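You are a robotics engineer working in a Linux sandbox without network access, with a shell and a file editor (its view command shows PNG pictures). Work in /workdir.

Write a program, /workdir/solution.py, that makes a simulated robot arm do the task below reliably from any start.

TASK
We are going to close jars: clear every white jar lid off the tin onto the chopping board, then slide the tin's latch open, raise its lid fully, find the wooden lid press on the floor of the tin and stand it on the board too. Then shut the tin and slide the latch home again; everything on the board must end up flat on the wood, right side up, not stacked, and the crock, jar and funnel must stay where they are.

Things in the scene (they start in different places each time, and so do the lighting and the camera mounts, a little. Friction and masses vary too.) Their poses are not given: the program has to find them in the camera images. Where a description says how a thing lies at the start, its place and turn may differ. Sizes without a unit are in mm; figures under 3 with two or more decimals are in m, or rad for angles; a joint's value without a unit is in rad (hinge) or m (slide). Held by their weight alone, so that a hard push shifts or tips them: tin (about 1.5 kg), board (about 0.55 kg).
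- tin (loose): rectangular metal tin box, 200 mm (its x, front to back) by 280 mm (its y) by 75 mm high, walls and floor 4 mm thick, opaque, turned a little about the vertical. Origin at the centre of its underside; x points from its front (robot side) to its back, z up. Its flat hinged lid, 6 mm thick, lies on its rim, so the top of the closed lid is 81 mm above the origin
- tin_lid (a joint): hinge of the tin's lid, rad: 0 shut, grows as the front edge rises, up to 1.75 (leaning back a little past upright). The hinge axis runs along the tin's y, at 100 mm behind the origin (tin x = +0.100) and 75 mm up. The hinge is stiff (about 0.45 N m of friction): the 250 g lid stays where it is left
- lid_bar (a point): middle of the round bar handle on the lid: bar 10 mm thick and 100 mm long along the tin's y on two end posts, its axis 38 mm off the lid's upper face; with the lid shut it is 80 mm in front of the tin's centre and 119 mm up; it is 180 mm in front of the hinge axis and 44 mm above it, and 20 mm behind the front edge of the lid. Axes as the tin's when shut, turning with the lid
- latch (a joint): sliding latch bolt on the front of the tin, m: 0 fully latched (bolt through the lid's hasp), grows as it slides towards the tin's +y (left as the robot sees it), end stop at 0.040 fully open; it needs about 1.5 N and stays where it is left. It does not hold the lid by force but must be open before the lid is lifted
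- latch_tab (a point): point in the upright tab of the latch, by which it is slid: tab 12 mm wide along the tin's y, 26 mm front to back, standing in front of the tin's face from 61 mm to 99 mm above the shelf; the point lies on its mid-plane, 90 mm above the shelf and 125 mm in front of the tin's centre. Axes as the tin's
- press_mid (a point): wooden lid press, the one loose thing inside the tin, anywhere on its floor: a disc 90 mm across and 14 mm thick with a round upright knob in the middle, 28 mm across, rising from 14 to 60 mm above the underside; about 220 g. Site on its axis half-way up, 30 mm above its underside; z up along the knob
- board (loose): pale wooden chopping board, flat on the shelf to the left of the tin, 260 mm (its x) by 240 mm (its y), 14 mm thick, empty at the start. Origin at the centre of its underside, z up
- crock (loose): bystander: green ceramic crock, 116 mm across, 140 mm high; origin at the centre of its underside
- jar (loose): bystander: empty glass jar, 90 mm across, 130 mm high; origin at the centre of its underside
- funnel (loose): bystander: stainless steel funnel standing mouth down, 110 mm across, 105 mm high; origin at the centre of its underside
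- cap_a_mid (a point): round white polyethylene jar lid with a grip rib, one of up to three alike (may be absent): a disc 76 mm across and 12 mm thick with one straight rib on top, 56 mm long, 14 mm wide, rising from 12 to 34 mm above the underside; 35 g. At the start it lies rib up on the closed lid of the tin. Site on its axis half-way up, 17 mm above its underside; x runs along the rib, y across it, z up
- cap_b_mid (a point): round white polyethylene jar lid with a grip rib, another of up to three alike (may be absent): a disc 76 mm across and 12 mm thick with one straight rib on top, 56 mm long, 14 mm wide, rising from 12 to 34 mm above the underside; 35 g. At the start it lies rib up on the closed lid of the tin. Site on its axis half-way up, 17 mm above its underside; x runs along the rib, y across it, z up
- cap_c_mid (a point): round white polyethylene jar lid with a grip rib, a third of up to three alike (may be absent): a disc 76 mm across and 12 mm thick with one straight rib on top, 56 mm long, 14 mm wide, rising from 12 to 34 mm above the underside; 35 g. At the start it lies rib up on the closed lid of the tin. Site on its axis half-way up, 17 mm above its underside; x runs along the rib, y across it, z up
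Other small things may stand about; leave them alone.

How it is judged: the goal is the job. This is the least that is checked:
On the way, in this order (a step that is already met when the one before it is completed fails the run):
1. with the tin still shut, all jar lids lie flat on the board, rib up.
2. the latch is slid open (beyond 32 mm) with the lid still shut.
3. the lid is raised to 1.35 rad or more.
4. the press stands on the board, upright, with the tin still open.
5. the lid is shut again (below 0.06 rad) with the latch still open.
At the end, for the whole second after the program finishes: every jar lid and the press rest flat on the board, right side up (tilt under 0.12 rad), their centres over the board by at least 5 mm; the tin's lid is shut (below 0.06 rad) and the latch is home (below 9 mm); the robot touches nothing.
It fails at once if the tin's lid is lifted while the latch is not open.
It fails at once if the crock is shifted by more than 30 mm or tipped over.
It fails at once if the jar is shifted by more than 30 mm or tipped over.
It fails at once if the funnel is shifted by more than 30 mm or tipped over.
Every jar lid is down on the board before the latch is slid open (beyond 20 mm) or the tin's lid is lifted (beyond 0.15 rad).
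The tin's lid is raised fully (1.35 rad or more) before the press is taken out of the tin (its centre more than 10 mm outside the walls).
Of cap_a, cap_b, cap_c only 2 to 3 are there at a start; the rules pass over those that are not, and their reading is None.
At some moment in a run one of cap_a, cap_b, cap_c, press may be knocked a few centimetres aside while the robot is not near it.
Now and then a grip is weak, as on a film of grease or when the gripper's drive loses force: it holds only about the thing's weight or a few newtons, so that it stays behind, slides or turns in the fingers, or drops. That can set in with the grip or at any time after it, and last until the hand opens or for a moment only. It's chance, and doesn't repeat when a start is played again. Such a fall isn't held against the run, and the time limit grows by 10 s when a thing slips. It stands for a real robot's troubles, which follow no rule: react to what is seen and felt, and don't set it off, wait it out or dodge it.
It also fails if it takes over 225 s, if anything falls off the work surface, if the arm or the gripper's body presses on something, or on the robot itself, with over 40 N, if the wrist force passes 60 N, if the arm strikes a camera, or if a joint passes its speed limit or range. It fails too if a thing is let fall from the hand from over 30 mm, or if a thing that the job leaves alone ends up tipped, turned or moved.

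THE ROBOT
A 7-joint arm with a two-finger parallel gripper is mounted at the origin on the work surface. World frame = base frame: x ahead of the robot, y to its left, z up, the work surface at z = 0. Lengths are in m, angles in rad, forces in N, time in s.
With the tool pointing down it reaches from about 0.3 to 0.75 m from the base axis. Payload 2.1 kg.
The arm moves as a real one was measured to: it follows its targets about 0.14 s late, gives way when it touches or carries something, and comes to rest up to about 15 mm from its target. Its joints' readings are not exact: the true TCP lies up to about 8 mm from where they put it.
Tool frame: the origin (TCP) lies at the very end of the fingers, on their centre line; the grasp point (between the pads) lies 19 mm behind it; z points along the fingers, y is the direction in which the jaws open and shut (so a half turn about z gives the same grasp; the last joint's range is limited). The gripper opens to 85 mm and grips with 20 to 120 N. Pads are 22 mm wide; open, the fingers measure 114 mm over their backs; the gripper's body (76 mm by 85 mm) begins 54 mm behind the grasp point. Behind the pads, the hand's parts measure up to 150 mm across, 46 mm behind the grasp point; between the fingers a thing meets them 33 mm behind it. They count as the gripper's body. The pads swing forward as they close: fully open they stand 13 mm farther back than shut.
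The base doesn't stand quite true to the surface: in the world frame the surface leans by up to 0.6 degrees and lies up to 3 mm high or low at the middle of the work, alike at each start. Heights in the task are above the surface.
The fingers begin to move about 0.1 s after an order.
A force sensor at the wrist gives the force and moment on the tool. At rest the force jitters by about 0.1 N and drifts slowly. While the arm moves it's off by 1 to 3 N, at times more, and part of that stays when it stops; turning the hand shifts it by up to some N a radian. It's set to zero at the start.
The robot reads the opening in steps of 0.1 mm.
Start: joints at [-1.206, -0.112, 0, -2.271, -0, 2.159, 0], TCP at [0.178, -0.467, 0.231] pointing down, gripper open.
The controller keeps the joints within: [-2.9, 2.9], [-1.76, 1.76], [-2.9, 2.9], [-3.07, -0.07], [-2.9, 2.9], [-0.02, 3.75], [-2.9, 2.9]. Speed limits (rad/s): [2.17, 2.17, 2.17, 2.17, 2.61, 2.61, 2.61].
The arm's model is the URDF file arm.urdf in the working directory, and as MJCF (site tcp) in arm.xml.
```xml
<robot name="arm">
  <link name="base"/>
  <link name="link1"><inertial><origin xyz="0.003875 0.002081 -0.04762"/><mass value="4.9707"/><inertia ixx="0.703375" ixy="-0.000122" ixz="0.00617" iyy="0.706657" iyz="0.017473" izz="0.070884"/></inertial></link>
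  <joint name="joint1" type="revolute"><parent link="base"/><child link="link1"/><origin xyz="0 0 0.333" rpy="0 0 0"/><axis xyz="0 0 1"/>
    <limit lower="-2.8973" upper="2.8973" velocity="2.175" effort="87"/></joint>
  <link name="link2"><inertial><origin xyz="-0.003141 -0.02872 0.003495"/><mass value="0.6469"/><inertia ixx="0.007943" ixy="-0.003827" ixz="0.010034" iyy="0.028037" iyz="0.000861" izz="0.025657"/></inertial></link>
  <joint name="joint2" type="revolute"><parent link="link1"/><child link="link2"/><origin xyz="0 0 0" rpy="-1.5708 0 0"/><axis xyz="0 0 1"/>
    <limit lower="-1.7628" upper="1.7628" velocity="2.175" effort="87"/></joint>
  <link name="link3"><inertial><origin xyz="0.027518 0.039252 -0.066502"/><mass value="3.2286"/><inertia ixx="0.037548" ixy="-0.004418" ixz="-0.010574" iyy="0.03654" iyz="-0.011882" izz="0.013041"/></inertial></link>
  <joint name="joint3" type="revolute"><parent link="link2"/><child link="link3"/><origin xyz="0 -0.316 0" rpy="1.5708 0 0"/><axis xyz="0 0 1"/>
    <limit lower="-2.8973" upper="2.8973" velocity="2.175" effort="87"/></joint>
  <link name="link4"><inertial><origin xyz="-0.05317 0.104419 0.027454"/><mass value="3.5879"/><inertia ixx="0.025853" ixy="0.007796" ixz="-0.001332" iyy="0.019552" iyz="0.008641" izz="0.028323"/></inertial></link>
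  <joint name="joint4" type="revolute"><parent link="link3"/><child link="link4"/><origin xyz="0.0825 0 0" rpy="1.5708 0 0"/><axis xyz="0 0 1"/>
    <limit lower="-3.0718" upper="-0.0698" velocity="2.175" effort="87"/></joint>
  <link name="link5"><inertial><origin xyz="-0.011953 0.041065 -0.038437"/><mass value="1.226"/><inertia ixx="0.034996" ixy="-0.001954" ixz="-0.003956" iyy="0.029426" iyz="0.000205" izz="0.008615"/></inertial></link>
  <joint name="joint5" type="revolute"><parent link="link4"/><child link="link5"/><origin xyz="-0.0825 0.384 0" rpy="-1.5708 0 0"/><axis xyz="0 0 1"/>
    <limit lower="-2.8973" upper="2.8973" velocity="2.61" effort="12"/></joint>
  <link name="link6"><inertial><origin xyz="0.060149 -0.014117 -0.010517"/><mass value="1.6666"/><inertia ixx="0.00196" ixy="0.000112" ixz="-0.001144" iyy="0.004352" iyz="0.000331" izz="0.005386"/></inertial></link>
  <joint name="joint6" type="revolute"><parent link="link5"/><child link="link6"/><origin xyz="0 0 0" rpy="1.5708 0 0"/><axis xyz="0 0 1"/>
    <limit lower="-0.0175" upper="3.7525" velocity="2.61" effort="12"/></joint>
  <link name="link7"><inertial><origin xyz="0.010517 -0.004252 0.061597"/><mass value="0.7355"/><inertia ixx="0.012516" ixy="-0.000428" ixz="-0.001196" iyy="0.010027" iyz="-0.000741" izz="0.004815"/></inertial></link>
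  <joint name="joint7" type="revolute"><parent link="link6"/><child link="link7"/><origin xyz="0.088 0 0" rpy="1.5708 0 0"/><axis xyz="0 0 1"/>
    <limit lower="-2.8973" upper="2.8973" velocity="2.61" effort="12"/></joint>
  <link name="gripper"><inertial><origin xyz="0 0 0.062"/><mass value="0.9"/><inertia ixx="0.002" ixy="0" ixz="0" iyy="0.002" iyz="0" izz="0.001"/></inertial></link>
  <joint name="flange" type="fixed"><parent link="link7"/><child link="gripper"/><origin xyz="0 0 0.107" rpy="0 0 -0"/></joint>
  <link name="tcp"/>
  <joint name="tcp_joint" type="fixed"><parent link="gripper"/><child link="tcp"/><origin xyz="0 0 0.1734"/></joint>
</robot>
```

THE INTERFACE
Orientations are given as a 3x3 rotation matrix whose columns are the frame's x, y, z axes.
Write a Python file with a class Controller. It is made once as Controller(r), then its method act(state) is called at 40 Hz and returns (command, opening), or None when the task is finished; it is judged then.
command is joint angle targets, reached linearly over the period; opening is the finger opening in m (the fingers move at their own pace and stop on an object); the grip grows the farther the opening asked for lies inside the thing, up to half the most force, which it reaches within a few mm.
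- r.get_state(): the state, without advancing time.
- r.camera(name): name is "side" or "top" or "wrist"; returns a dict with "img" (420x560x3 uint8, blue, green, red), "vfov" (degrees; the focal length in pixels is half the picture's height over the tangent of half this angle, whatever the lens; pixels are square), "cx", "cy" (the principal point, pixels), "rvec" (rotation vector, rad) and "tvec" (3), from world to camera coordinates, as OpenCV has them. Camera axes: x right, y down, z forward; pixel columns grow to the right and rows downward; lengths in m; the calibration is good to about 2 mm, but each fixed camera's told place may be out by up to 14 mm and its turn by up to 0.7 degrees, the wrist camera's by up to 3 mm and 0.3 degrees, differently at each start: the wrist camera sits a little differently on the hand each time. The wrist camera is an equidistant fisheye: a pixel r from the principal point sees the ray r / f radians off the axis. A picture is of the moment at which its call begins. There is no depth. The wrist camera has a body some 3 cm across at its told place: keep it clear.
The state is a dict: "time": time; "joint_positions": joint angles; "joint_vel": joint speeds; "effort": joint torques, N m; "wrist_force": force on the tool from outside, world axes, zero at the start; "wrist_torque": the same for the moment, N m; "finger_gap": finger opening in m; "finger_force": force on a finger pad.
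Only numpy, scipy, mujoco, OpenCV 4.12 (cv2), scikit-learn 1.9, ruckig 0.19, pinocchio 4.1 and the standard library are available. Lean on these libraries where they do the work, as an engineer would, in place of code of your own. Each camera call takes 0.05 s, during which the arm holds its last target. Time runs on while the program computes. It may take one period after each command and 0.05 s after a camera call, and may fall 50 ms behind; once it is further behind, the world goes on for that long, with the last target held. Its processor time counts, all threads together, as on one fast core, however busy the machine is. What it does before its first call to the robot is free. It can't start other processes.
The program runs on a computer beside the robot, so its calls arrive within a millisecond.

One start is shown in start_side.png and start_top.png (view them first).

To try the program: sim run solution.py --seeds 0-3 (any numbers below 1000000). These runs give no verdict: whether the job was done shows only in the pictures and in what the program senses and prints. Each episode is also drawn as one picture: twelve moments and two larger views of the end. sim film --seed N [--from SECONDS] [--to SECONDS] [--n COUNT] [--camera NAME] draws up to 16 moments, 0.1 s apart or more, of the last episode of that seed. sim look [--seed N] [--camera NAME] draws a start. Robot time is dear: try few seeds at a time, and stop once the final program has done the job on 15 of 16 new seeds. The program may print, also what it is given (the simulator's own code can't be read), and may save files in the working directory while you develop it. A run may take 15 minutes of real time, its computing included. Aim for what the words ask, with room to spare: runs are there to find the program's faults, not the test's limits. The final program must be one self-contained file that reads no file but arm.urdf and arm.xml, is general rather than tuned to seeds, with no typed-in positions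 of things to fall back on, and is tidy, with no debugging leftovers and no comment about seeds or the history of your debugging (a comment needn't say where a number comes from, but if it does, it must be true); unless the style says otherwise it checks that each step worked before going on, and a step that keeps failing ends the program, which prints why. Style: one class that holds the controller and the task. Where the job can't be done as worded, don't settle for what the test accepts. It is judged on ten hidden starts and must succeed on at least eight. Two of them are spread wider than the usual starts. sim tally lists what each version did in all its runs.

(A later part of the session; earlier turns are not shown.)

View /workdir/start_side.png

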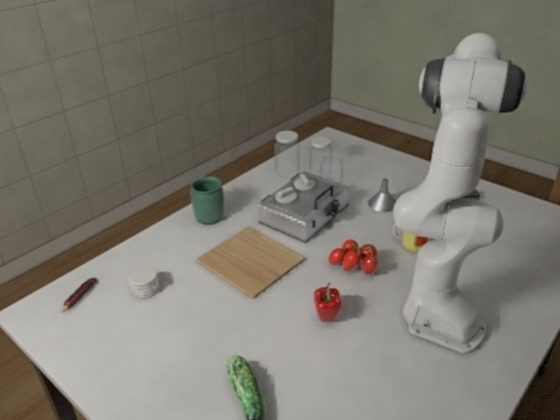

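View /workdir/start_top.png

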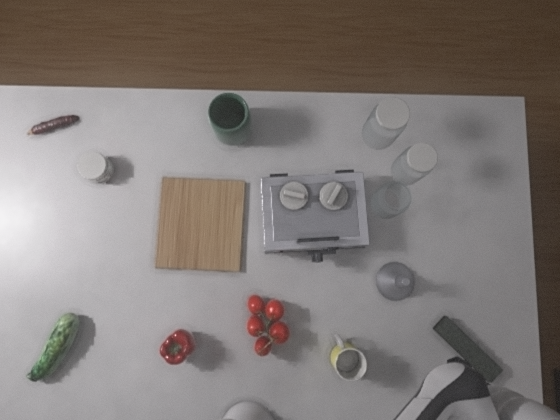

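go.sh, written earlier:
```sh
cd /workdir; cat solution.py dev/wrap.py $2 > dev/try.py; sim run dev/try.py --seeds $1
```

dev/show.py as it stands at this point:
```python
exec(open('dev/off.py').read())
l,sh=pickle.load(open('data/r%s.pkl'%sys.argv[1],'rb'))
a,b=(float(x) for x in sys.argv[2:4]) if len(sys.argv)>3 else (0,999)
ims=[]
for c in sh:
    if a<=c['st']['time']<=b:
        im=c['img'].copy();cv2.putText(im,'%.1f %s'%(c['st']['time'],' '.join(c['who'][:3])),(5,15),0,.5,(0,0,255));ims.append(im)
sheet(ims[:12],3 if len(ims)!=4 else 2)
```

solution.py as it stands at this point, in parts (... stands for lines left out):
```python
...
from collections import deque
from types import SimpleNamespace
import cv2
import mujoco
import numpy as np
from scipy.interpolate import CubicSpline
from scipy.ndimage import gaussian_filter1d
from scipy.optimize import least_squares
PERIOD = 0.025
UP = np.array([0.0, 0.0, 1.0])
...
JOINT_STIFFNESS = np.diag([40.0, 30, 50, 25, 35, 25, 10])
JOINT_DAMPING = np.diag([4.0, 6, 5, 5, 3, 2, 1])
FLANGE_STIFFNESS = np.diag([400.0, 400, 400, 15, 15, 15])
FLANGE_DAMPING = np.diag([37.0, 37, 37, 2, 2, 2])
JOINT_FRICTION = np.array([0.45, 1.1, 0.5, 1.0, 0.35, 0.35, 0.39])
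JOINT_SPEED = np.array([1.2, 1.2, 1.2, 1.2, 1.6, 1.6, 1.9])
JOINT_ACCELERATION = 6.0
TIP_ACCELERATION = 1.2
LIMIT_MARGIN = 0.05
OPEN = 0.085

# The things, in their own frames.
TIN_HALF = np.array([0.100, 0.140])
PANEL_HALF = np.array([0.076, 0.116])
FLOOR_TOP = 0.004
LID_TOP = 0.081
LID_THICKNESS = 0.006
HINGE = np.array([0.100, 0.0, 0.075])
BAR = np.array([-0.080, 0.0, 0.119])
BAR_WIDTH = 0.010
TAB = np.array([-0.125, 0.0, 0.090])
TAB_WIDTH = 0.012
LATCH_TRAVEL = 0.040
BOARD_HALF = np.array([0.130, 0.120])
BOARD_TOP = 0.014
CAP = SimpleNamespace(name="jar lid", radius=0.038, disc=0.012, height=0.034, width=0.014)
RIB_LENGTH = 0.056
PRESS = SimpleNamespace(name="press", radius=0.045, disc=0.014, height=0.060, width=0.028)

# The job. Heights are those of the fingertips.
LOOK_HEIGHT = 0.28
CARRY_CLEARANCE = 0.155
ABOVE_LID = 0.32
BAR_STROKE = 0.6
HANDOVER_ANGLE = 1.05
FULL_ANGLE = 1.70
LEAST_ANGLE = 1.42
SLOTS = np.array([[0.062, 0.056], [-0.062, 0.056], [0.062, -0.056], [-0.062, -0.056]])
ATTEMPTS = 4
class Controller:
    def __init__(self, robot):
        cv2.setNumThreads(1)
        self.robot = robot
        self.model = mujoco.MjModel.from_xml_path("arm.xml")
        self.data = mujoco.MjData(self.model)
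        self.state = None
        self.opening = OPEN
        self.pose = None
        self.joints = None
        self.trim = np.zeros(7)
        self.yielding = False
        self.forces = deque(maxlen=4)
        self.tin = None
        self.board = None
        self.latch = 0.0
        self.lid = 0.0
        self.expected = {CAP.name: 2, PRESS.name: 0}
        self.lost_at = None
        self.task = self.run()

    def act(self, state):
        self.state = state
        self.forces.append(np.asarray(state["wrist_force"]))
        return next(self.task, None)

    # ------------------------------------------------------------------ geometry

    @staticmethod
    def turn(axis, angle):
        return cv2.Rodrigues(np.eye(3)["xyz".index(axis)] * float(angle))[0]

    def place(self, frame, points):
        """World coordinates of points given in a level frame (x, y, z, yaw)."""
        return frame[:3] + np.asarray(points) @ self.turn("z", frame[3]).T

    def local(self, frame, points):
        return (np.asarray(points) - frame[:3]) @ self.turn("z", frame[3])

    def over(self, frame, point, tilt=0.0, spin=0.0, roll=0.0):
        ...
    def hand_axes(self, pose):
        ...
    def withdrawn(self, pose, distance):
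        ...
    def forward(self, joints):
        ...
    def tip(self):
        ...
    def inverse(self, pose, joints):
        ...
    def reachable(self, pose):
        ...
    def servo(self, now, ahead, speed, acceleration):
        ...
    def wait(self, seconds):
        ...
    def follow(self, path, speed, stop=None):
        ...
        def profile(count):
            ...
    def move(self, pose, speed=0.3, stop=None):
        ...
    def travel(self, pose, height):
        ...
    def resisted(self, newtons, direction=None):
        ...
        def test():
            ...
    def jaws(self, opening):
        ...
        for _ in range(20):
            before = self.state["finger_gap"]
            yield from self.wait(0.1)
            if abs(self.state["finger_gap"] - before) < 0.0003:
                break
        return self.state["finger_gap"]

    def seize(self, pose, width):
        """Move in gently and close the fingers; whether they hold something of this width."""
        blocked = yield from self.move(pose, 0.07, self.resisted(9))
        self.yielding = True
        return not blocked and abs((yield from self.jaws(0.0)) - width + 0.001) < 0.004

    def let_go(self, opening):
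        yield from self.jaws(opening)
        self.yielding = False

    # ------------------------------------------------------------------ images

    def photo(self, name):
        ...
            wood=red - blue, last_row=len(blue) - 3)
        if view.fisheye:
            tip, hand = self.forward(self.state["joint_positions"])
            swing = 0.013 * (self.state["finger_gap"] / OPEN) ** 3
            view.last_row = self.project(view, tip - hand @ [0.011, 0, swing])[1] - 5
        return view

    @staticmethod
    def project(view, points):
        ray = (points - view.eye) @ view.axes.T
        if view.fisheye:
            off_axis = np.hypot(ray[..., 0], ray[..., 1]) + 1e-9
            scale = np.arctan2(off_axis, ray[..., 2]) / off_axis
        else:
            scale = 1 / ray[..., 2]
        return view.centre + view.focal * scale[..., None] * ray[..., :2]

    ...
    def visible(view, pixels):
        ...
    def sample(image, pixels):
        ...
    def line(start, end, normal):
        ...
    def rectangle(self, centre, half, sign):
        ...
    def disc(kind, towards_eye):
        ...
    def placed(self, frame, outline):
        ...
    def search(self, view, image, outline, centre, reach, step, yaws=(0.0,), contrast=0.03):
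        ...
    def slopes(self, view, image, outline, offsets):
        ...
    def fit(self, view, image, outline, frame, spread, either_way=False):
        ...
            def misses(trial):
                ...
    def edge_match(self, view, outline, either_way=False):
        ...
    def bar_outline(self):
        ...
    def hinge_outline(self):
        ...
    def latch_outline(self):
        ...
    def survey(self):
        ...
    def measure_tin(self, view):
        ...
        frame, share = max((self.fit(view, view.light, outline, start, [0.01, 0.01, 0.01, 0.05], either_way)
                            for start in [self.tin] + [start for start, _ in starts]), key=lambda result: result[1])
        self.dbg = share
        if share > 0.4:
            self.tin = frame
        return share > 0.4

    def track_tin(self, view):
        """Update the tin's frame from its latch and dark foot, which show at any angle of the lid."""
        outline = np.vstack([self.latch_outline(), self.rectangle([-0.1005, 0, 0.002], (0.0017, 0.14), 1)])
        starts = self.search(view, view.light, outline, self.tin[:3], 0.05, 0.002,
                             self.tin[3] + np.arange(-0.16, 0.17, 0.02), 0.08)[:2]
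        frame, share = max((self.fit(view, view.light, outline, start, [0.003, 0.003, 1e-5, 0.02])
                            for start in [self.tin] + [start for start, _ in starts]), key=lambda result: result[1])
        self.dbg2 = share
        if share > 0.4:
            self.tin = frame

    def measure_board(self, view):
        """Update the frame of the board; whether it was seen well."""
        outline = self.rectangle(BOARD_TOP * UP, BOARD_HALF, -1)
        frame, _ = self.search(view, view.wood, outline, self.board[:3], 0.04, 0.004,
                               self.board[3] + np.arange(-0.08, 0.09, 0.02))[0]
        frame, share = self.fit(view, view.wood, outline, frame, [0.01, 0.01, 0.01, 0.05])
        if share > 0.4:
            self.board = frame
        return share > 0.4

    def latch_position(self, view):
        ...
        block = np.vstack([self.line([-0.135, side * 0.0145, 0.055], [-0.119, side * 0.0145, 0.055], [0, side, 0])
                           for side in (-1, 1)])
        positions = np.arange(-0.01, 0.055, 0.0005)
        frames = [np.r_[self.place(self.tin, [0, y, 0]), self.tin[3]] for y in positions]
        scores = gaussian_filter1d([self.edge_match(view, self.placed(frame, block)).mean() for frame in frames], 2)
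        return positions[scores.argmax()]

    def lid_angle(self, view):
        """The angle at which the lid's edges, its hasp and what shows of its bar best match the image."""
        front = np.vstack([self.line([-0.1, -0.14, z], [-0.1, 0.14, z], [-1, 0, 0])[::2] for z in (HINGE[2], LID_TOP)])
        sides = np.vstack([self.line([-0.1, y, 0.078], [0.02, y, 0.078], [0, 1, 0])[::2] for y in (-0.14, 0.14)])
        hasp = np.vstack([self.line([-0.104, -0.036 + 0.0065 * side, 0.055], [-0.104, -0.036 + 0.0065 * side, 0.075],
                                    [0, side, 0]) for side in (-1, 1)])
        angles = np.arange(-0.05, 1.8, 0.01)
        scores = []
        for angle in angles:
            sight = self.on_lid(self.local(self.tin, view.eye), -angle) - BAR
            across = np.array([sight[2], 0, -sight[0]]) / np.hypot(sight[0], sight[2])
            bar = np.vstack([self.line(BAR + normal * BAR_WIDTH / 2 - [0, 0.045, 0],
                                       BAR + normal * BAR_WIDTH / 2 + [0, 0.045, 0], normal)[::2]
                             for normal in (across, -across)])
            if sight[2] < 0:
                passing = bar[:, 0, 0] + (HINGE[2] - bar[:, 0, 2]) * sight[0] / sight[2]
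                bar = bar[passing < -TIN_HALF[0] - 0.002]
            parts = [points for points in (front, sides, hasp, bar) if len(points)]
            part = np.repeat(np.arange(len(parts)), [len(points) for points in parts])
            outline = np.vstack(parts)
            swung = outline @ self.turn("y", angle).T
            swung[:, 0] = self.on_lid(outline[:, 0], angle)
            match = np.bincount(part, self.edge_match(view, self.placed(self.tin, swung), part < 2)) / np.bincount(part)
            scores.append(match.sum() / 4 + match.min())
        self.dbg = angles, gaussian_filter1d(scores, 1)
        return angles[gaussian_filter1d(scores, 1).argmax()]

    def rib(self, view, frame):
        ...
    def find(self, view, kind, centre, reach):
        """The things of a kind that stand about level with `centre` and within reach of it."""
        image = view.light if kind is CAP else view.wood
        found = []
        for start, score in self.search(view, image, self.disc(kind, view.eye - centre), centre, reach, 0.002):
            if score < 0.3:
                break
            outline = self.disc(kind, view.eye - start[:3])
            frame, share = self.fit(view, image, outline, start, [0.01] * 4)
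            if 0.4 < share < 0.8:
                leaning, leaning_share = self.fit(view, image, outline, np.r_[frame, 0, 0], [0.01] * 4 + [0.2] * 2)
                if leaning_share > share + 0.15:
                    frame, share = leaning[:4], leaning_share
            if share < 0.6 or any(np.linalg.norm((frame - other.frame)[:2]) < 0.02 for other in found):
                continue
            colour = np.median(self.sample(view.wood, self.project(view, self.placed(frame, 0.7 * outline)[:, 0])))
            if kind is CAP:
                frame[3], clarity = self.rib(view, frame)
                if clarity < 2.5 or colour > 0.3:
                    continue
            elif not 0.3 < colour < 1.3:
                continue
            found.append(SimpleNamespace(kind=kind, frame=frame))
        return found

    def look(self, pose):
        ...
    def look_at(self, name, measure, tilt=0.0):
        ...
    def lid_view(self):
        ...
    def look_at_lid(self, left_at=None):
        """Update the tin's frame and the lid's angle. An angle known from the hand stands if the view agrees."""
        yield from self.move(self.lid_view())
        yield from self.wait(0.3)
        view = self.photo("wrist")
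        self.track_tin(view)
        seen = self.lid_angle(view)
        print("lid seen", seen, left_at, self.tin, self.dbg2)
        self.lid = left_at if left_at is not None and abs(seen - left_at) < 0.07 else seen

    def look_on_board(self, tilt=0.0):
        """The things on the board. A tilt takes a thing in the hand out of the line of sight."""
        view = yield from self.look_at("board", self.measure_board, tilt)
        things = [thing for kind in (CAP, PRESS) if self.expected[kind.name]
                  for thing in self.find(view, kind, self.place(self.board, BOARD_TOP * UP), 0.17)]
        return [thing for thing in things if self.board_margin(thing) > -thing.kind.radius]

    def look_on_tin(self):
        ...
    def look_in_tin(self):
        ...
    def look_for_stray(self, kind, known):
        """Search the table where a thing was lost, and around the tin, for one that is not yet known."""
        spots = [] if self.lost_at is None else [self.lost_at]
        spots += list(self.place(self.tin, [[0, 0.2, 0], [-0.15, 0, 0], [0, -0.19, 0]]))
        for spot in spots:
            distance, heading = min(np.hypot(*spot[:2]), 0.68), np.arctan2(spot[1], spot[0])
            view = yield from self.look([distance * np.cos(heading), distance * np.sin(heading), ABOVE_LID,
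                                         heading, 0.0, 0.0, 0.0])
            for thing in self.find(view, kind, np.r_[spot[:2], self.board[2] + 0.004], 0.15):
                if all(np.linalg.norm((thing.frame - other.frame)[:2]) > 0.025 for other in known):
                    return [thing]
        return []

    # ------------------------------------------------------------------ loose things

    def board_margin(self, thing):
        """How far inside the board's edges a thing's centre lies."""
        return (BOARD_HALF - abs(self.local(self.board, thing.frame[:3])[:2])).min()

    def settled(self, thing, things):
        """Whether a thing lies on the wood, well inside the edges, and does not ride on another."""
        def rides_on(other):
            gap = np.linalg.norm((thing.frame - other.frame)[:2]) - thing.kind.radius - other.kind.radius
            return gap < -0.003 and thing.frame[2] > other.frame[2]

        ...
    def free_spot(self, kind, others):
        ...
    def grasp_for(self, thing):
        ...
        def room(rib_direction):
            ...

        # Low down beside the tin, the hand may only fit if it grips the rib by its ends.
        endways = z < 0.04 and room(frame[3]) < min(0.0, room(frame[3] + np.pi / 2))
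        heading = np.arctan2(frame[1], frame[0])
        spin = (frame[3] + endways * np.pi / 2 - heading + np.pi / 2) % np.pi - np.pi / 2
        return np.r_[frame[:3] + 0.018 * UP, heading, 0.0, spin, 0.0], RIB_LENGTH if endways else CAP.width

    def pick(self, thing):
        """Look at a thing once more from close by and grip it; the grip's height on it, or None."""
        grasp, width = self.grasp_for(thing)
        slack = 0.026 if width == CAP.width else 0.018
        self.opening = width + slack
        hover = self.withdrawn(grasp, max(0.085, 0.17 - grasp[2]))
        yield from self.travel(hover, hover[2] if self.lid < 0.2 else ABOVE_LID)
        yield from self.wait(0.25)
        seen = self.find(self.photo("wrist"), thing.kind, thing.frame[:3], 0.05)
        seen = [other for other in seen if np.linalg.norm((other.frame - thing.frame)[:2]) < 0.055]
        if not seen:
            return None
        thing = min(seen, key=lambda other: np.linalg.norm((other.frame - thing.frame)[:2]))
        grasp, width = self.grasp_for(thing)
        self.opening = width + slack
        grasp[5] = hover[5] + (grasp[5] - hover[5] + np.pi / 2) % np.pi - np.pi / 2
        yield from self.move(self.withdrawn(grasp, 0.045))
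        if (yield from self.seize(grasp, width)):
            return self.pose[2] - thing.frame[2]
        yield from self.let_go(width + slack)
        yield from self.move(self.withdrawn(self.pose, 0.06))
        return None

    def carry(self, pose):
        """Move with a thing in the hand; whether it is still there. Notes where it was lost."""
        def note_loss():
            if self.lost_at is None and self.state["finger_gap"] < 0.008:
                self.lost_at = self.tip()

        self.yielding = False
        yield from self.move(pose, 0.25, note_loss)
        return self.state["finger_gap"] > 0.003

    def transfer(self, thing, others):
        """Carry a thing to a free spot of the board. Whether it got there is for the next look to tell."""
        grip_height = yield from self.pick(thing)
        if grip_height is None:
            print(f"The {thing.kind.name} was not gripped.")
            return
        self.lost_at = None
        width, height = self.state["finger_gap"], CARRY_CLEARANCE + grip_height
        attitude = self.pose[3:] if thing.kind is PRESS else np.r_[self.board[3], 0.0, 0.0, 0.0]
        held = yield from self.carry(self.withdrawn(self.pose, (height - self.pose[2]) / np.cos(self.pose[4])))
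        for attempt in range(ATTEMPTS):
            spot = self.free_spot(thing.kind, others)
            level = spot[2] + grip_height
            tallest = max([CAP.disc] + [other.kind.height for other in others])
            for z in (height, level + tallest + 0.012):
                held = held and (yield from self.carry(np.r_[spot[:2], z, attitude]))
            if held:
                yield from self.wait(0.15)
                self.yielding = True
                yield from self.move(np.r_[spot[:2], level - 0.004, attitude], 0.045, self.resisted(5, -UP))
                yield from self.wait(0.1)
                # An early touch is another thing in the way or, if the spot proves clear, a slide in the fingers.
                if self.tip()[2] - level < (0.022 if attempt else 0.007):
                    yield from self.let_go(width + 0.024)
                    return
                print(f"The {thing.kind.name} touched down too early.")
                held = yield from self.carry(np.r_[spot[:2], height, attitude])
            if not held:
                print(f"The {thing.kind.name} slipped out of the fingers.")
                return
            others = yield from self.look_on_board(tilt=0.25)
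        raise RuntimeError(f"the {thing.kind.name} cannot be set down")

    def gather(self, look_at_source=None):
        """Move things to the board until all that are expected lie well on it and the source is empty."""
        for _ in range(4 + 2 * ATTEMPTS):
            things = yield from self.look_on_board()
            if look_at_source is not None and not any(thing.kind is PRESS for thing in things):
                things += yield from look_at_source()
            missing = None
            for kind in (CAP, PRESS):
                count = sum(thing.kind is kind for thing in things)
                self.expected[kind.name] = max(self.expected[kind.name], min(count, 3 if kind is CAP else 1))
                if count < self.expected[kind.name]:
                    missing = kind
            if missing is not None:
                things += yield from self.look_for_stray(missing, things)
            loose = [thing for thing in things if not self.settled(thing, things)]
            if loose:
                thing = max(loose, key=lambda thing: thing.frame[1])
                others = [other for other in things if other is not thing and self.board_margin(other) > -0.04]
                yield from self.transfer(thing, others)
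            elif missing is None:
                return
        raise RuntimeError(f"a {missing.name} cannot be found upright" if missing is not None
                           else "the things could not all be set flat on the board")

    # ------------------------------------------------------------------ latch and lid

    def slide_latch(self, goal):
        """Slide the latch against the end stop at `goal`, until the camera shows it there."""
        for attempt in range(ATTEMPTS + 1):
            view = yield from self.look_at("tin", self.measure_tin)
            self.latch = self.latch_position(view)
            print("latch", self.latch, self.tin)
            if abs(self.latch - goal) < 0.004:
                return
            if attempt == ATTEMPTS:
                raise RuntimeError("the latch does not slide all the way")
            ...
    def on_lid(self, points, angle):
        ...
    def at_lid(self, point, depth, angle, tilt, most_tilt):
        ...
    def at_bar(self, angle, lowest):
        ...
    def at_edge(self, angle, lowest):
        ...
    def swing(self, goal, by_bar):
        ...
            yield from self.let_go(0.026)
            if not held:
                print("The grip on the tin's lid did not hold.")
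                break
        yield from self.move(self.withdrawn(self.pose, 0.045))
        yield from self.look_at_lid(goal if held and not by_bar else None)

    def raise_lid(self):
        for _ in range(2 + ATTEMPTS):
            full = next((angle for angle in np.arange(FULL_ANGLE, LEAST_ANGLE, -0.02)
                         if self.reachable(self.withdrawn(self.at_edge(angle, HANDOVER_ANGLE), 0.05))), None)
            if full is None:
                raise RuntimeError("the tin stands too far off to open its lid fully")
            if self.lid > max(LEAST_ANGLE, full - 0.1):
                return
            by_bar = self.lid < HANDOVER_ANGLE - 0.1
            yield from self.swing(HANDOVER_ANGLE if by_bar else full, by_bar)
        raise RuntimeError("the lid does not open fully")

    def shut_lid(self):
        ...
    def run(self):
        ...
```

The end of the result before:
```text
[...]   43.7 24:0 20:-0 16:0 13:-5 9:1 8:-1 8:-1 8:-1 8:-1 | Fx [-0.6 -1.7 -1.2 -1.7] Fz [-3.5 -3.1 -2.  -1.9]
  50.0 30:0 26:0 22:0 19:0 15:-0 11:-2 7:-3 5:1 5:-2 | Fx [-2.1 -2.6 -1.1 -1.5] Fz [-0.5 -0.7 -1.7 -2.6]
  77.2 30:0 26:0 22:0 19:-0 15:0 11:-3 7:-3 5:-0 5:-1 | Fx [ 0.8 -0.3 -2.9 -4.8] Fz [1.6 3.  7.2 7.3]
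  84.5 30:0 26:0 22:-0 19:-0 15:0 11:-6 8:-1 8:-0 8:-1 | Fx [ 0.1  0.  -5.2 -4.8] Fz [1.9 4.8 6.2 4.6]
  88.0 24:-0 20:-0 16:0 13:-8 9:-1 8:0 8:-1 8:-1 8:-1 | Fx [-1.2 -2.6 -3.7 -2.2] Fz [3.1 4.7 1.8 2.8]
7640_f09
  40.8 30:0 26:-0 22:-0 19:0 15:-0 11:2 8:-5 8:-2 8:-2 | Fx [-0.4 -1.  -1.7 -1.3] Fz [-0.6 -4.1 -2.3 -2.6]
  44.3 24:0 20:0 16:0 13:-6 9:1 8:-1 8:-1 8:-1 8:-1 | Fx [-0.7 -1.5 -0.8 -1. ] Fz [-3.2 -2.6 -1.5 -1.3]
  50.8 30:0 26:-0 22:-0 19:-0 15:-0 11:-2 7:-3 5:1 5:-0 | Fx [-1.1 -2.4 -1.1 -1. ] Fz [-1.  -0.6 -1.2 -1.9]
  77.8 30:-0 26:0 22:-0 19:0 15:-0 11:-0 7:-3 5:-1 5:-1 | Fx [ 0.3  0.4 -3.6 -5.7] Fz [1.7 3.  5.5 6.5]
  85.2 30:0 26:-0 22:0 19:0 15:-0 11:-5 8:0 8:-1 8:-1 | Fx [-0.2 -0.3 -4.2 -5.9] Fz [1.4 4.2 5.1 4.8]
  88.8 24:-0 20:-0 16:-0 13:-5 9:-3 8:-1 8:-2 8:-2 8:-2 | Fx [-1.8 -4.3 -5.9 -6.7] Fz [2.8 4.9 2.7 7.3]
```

```bash
cd /workdir; python3 - <<'E'
exec(open('dev/ed.py').read())
cut("    def lid_angle","        front = np",'''    def lid_angle(self, view, tin):
        """The angle at which the lid's edges, its hasp and what shows of its bar best match the image."""
''')
rep("sight = self.on_lid(self.local(self.tin, view.eye), -angle) - BAR","sight = self.on_lid(self.local(tin, view.eye), -angle) - BAR")
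rep("self.edge_match(view, self.placed(self.tin, swung), part < 2)","self.edge_match(view, self.placed(tin, swung), part < 2)")
cut("    def track_tin","    def measure_board",'''    def track_tin(self, view, guess):
        """The tin's frame by its latch and dark foot, which show at any angle of the lid."""
        outline = np.vstack([self.latch_outline(), self.rectangle([-0.1005, 0, 0.002], (0.0017, 0.14), 1)])
        starts = self.search(view, view.light, outline, guess[:3], 0.05, 0.002,
                             guess[3] + np.arange(-0.16, 0.17, 0.02), 0.08)[:2]
        frame, share = max((self.fit(view, view.light, outline, start, [0.003, 0.003, 1e-5, 0.02])
                            for start in [guess] + [start for start, _ in starts]), key=lambda result: result[1])
        self.dbg2 = share
        return frame if share > 0.5 else guess

''')
cut("        self.track_tin(view)\n","    def look_on_board",'''        frame = self.track_tin(view, self.tin if self.tin_from_afar is None else self.tin_from_afar)
        # The first view, of the shut tin, serves as the zero: only the changes from it are passed on.
        if self.tin_from_afar is not None:
            self.tin = self.tin + frame - self.tin_from_afar
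        self.tin_from_afar = frame
        seen = self.lid_angle(view, frame)
        print("lid seen", seen, left_at, self.tin, self.dbg2)
        self.lid = left_at if left_at is not None and abs(seen - left_at) < 0.07 else seen

''')
rep("        self.board = None\n","        self.tin_from_afar = None\n        self.board = None\n")
rep('''    def raise_lid(self):
''','''    def raise_lid(self):
        yield from self.look_at_lid(0.0)
''')
save()
E
cat > dev/drop.py <<'E'

_W=Controller
class Controller(_W):
    plan=PLAN
    def act(s,st):
        out=super().act(st)
        if out is None: return None
        if not hasattr(s,'until'): s.until=0;s.plan=list(s.plan);s.armed=False
        names=s.log[-1][4]
        if 'carry' in names and s.plan and st['finger_gap']>.008 and st['time']>s.until:
            ref,y,press=s.plan[0];p=s.tip();v=s.local(s.tin if ref=='t' else s.board,p)[1]
            if v<y-.01 and (st['finger_gap']>.02)==press: s.armed=True
            if s.armed and v>y:
                s.until=st['time']+.35;s.armed=False;s.w=st['finger_gap']+.008;print('INJECT',s.plan.pop(0),p)
        else: s.armed=False
        return (out[0],s.w) if st['time']<s.until else out
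E
mk(){ sed "s/PLAN/$1/" dev/drop.py > dev/d.py; }
mk "[('t',.13,0),('t',.09,0),('t',.11,1)]"; sh dev/go.sh 6 dev/d.py
```

```text
seed 6: ran (108.27 s, 2.62 s of it while the program computed)
  peaks (forces smoothed over 0.04 s; joint_speed as a share of its limit): {'wrist_N': 4.01, 'joint_speed': 0.72}
  printed:
    9.5 INJECT ('t', 0.13, 0) [ 0.5844 -0.0576  0.1724]
    10.5 The jar lid slipped out of the fingers.
    21.4 The jar lid was not gripped.
    35.4 INJECT ('t', 0.09, 0) [ 0.5907 -0.0981  0.1729]
    36.5 The jar lid slipped out of the fingers.
    43.4 The jar lid was not gripped.
    51.3 The jar lid was not gripped.
    59.2 The jar lid was not gripped.
    67.2 The jar lid was not gripped.
    75.1 The jar lid was not gripped.
    83.0 The jar lid was not gripped.
    91.0 The jar lid was not gripped.
    98.9 The jar lid was not gripped.
    106.8 The jar lid was not gripped.
    106.8 Stopped: a jar lid cannot be found upright.
    106.8 tag 5413_fdf tin [ 0.5534 -0.1908  0.0044 -0.028 ] board [ 0.5068  0.172   0.0061 -0.0276]
seed 6 drawn, picture: /workdir/pics/film_14_6.png
1 run
```

```bash
cd /workdir; python3 dev/show.py 5413_fdf 10 45
```

View /workdir/m.png

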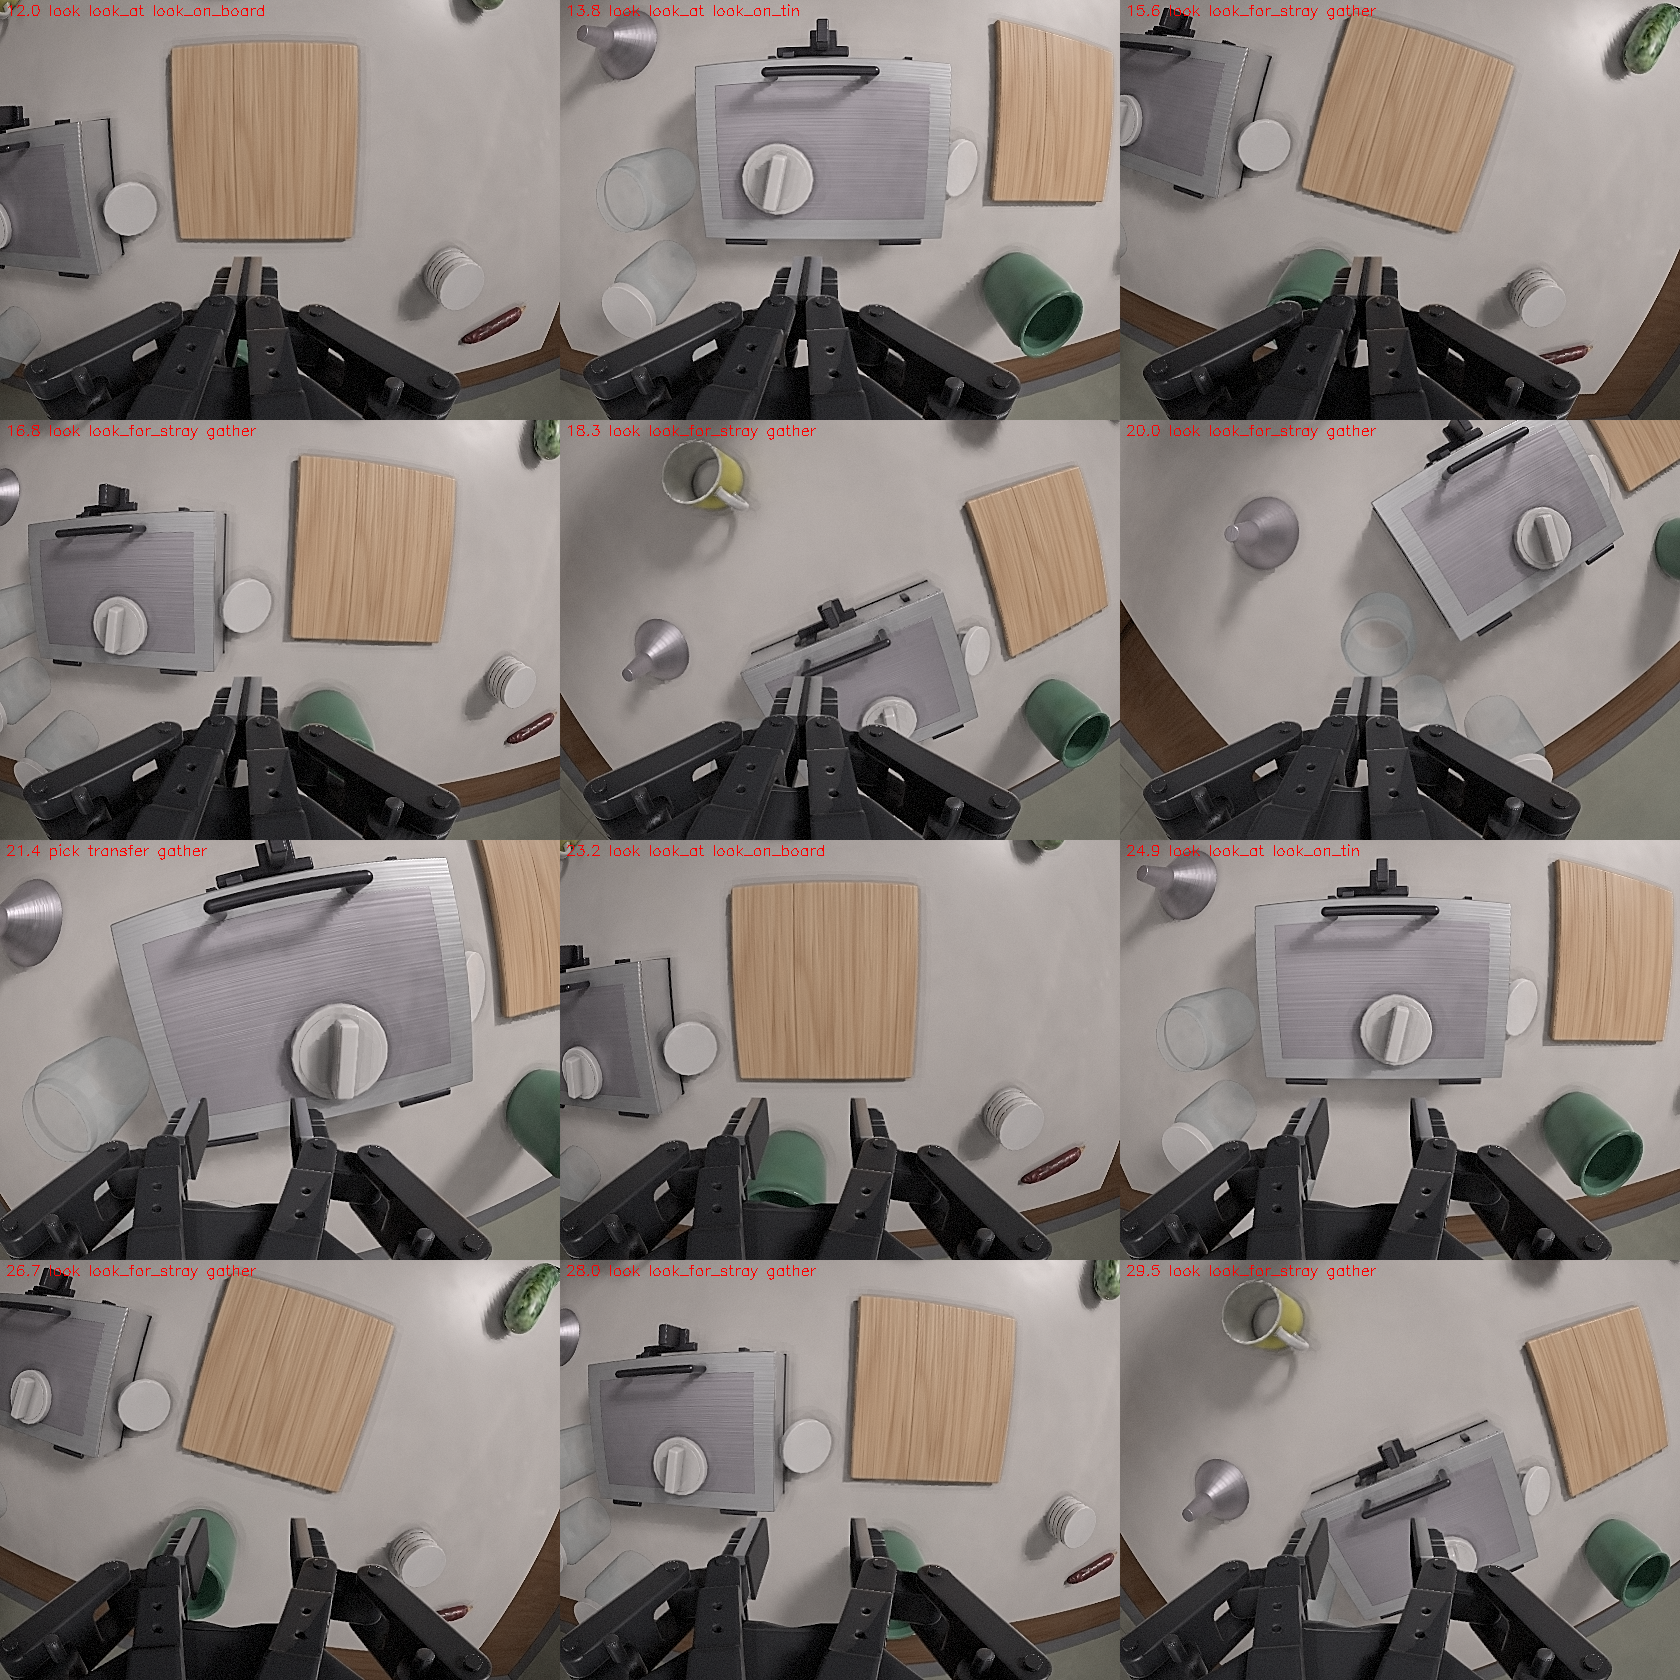

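```bash
cd /workdir; python3 dev/show.py 5413_fdf 37 44; cat > dev/t10.py <<'E'
exec(open('dev/off.py').read())
l,sh=pickle.load(open('data/r%s.pkl'%sys.argv[1],'rb'))
for c in sh:
  if float(sys.argv[2])<c['st']['time']<float(sys.argv[3]):
    v=view(c);C.tin=c['tin'];p=C.forward(c['st']['joint_positions'])[0];print(c['st']['time'],c['who'],p)
    z=float(sys.argv[4]);cen=np.r_[p[:2],z];kind=PRESS if len(sys.argv)>5 else CAP;im=v.light if kind is CAP else v.wood
    for f,sc in C.search(v,im,C.disc(kind,v.eye-cen),cen,.15,.002)[:3]:
        o=C.disc(kind,v.eye-f[:3]);g,s=C.fit(v,im,o,f,[.01]*4);h,s2=C.fit(v,im,o,np.r_[g,0,0],[.01]*4+[.2]*2)
        print('   ',f[:3],'%.2f'%sc,g[:3],'%.2f'%s,h,'%.2f'%s2,np.round(C.rib(v,g),2))
E
python3 dev/t10.py 5413_fdf 37 44 0.01
```

View /workdir/m.png

```text
38.0417 ['look', 'look_at', 'look_on_board', 'gather'] [0.5417 0.1707 0.2854]
    [0.5977 0.2227 0.01  ] 0.24 [0.5887 0.221  0.0309] 0.40 [ 0.5879  0.2212  0.032  -0.      0.0349 -0.0804] 0.40 [0.   6.51]
    [0.5957 0.1727 0.01  ] 0.23 [0.5956 0.1726 0.0112] 0.38 [0.5956 0.1736 0.0132 0.     0.1264 0.0619] 0.39 [0.   4.55]
    [0.5957 0.1427 0.01  ] 0.21 [ 0.6025  0.142  -0.0064] 0.40 [ 0.6036  0.1419 -0.0061 -0.      0.046   0.1748] 0.39 [-0.03  6.35]
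39.8167 ['look', 'look_at', 'look_on_tin', 'gather'] [ 0.5876 -0.1917  0.2846]
    [ 0.5016 -0.2277  0.01  ] 0.23 [ 0.5024 -0.2271  0.0157] 0.25 [ 0.5058 -0.2239  0.045   0.     -0.0495  0.0235] 0.24 [1.54 7.1 ]
    [ 0.6396 -0.3257  0.01  ] 0.22 [ 0.6333 -0.3171  0.0253] 0.24 [ 0.6233 -0.306   0.0497  0.     -0.0428 -0.0775] 0.35 [1.54 4.66]
    [ 0.5036 -0.1637  0.01  ] 0.20 [ 0.5046 -0.1645  0.017 ] 0.18 [ 0.5047 -0.1648  0.0196  0.      0.0018 -0.0015] 0.18 [-0.94  2.4 ]
41.6167 ['look', 'look_for_stray', 'gather', 'run'] [0.5732 0.1455 0.3204]
    [0.5912 0.0095 0.01  ] 0.58 [ 0.5929  0.0048 -0.0066] 0.82 [ 0.5877  0.0089  0.021  -0.     -0.4101  0.2142] 0.88 [-0.1  18.78]
    [0.5072 0.0115 0.01  ] 0.35 [0.5063 0.0141 0.0255] 0.49 [0.5011 0.0199 0.062  0.     0.0091 0.0953] 0.43 [-0.49  1.23]
    [0.6732 0.0815 0.01  ] 0.23 [0.6744 0.0842 0.0144] 0.23 [ 0.6717  0.0845  0.0212  0.     -0.0191  0.044 ] 0.23 [-0.98  1.29]
43.3917 ['pick', 'transfer', 'gather', 'run'] [0.5932 0.0049 0.1706]
    [0.4992 0.0069 0.01  ] 0.31 [0.5    0.0073 0.0066] 0.25 [ 0.5067  0.0001  0.0363  0.     -0.4107 -0.0193] 0.29 [0.59 1.44]
    [0.5272 0.0049 0.01  ] 0.28 [0.528  0.0037 0.0138] 0.31 [ 0.5281 -0.0016  0.0358 -0.     -0.335   0.2153] 0.31 [-1.5   1.54]
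    [0.6672 0.0209 0.01  ] 0.25 [0.6662 0.0214 0.0177] 0.28 [ 0.6534  0.0128  0.0513 -0.      0.044   0.412 ] 0.27 [1.54 1.19]
```

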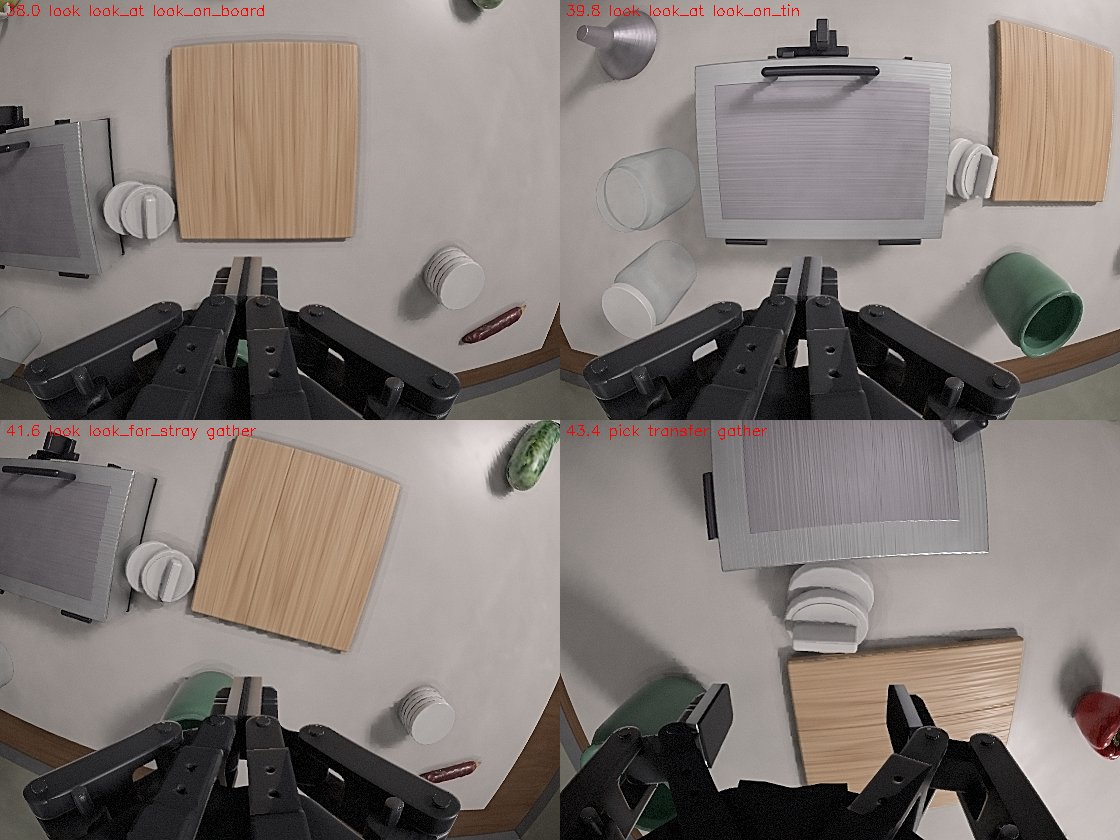

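```bash
cd /workdir; python3 - <<'E'
exec(open('dev/ed.py').read())
rep('''            if 0.4 < share < 0.8:
                leaning, leaning_share = self.fit(view, image, outline, np.r_[frame, 0, 0], [0.01] * 4 + [0.2] * 2)
                if leaning_share > share + 0.15:
                    frame, share = leaning[:4], leaning_share
''','''            leaning = False
            if 0.35 < share < 0.9:
                tipped, tipped_share = self.fit(view, image, outline, np.r_[frame, 0, 0], [0.01] * 4 + [0.2] * 2)
                leaning = tipped_share > share + 0.05 and np.linalg.norm(tipped[4:]) > 0.15
                if leaning:
                    frame, share = tipped[:4], tipped_share
''')
rep("SimpleNamespace(kind=kind, frame=frame)","SimpleNamespace(kind=kind, frame=frame, leaning=leaning)")
cut("    def pick(","    def carry(",'''    def pick(self, thing):
        """Look at a thing once more from close by and grip it; the grip's height on it, or None."""
        grasp, width = self.grasp_for(thing)
        hover = self.withdrawn(grasp, max(0.085, 0.17 - grasp[2]))
        self.opening = width + 0.026
        yield from self.travel(hover, hover[2] if self.lid < 0.2 else ABOVE_LID)
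        yield from self.wait(0.25)
        seen = [other for other in self.find(self.photo("wrist"), thing.kind, thing.frame[:3], 0.06)
                if self.apart(thing, other) < 0.065]
        if seen:
            thing = min(seen, key=lambda other: self.apart(thing, other))
        elif self.unconfirmed is None or self.apart(thing, self.unconfirmed) > 0.01:
            # It may have been knocked away. If the next survey finds it here again, that is trusted.
            self.unconfirmed = thing
            return None
        grasp, width = self.grasp_for(thing)
        grasp[5] = hover[5] + (grasp[5] - hover[5] + np.pi / 2) % np.pi - np.pi / 2
        opening = self.opening = width + (0.026 if width == CAP.width else 0.018)
        yield from self.move(self.withdrawn(grasp, 0.045))
        if (yield from self.seize(grasp, width, 0.012)):
            return grasp[2] - thing.frame[2]
        yield from self.let_go(opening)
        yield from self.move(self.withdrawn(grasp, 0.06))
        return None

''')
cut("    def seize(","    def let_go",'''    def seize(self, pose, width, short=0.004):
        """Move in gently and, unless stopped further short, close; whether something of this width is held."""
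        blocked = yield from self.move(pose, 0.07, self.resisted(9))
        self.yielding = True
        if blocked and np.linalg.norm(self.tip() - pose[:3]) > short:
            return False
        return abs((yield from self.jaws(0.0)) + PAD_GIVE - width) < 0.004

''')
rep("OPEN = 0.085\n","OPEN = 0.085\nPAD_GIVE = 0.0015\n")
rep("        self.lost_at = None\n        self.task","        self.lost_at = None\n        self.unconfirmed = None\n        self.task")
rep('''    def board_margin''','''    @staticmethod
    def apart(thing, other):
        return np.linalg.norm((thing.frame - other.frame)[:2])

    def board_margin''')
rep("np.linalg.norm((thing.frame - other.frame)[:2]) > 0.025","self.apart(thing, other) > 0.025")
rep("gap = np.linalg.norm((thing.frame - other.frame)[:2]) - thing","gap = self.apart(thing, other) - thing")
rep("SimpleNamespace(kind=kind, frame=frame, leaning=leaning)","SimpleNamespace(kind=kind, frame=frame)")
rep('''            leaning = False
''','')
rep('''                leaning = tipped_share > share + 0.05 and np.linalg.norm(tipped[4:]) > 0.15
                if leaning:
''','''                if tipped_share > share + 0.05 and np.linalg.norm(tipped[4:]) > 0.15:
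''')
cut("    def gather","    # ------------------------------------------------------------------ latch",'''    def gather(self, look_at_source=None):
        """Move things to the board until all that are expected lie well on it and the source is empty."""
        vain_searches = 0
        for _ in range(4 + 2 * ATTEMPTS):
            things = yield from self.look_on_board()
            if look_at_source is not None and not any(thing.kind is PRESS for thing in things):
                things += yield from look_at_source()
            missing = None
            for kind in (CAP, PRESS):
                count = sum(thing.kind is kind for thing in things)
                self.expected[kind.name] = max(self.expected[kind.name], min(count, kind.most))
                if count < self.expected[kind.name]:
                    missing = kind
            if missing is not None:
                strays = yield from self.look_for_stray(missing, things)
                things += strays
                vain_searches += not strays
                if vain_searches == 3:
                    raise RuntimeError(f"a {missing.name} is nowhere to be seen right side up")
                if strays and sum(thing.kind is missing for thing in things) == self.expected[missing.name]:
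                    missing = None
            loose = [thing for thing in things if not self.settled(thing, things)]
            if loose:
                thing = max(loose, key=lambda thing: thing.frame[1])
                others = [other for other in things if other is not thing and self.board_margin(other) > -0.04]
                yield from self.transfer(thing, others)
            elif missing is None:
                return
        raise RuntimeError("the things could not all be set flat on the board")

''')
rep('name="jar lid", ','name="jar lid", most=3, ');rep('name="press", ','name="press", most=1, ')
save()
E
mk(){ sed "s/PLAN/$1/" dev/drop.py > dev/d.py; }
mk "[('t',.125,0),('t',.09,0),('t',.135,1)]"; sh dev/go.sh 0 dev/d.py;  mk "[('t',.14,0),('b',-.13,0),('t',.17,1)]"; sh dev/go.sh 7 dev/d.py
```

```text
seed 0: ran (138.93 s, 3.18 s of it while the program computed)
  peaks (forces smoothed over 0.04 s; joint_speed as a share of its limit): {'wrist_N': 13.4, 'joint_speed': 0.73}
  printed:
    10.8 INJECT ('t', 0.125, 0) [0.5806 0.1245 0.1736]
    11.9 The jar lid slipped out of the fingers.
    30.4 INJECT ('t', 0.09, 0) [0.5508 0.0919 0.1731]
    31.6 The jar lid slipped out of the fingers.
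    44.6 The jar lid touched down too early.
    55.0 latch 0.0010000000000000096 [ 0.5621 -0.0035  0.0028 -0.1133]
    62.8 latch 0.04000000000000004 [ 0.5624 -0.003   0.0025 -0.1187]
    64.7 lid seen -0.009999999999999995 0.0 [ 0.5624 -0.003   0.0025 -0.1187] 0.8590909090909091
    74.7 lid seen 1.0200000000000002 None [ 0.5667 -0.0035  0.0025 -0.1157] 0.8818181818181818
    82.9 lid seen 1.7300000000000002 1.7 [ 0.5667 -0.0039  0.0025 -0.1138] 0.8863636363636364
    92.0 INJECT ('t', 0.135, 1) [0.5407 0.1349 0.1936]
    92.7 The press slipped out of the fingers.
    107.5 lid seen 1.7300000000000002 1.7 [ 0.5667 -0.0036  0.0025 -0.114 ] 0.8772727272727273
    115.8 lid seen 1.0000000000000002 0.99 [ 0.5674 -0.0041  0.0025 -0.1091] 0.8909090909090909
    125.7 lid seen -0.009999999999999995 None [ 0.5709 -0.0046  0.0025 -0.1073] 0.8863636363636364
    127.6 latch 0.04000000000000004 [ 0.5707 -0.004   0.0025 -0.1072]
    135.5 latch -0.0004999999999999918 [ 0.5712 -0.0043  0.0027 -0.105 ]
    137.3 Done.
    137.3 tag 4605_34e tin [ 0.5712 -0.0043  0.0027 -0.105 ] board [0.4983 0.3787 0.0021 0.066 ]
seed 0 drawn, picture: /workdir/pics/film_15_0.png
1 run
seed 7: ran (201.82 s, 5.6 s of it while the program computed)
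  peaks (forces smoothed over 0.04 s; joint_speed as a share of its limit): {'wrist_N': 37.81, 'joint_speed': 0.73}
  printed:
    10.9 INJECT ('t', 0.14, 0) [0.5959 0.1044 0.1717]
    11.8 The jar lid slipped out of the fingers.
    19.5 INJECT ('b', -0.13, 0) [0.5735 0.1816 0.1743]
    20.4 The jar lid slipped out of the fingers.
    24.6 latch 0.0005000000000000091 [ 0.5827 -0.0422  0.0024 -0.0616]
    32.6 latch 0.03900000000000004 [ 0.5827 -0.0423  0.0025 -0.0599]
    34.5 lid seen -0.009999999999999995 0.0 [ 0.5827 -0.0423  0.0025 -0.0599] 0.8681818181818182
    44.7 lid seen 1.0300000000000002 None [ 0.5856 -0.043   0.0025 -0.059 ] 0.8818181818181818
    52.7 lid seen 1.6700000000000004 1.66 [ 0.5863 -0.0428  0.0025 -0.0535] 0.8909090909090909
    74.5 INJECT ('t', 0.17, 1) [0.4908 0.1382 0.1928]
    75.8 The press slipped out of the fingers.
    86.5 The press was not gripped.
    119.9 The press was not gripped.
    133.3 The press was not gripped.
    144.7 The press was not gripped.
    158.7 The press was not gripped.
    171.8 The press was not gripped.
    186.2 The press was not gripped.
    200.3 The press was not gripped.
    200.3 Stopped: the things could not all be set flat on the board.
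    200.3 tag 6652_5c8 tin [ 0.5863 -0.0428  0.0025 -0.0535] board [0.4921 0.3052 0.0021 0.0532]
seed 7 drawn, picture: /workdir/pics/film_16_7.png
1 run
```

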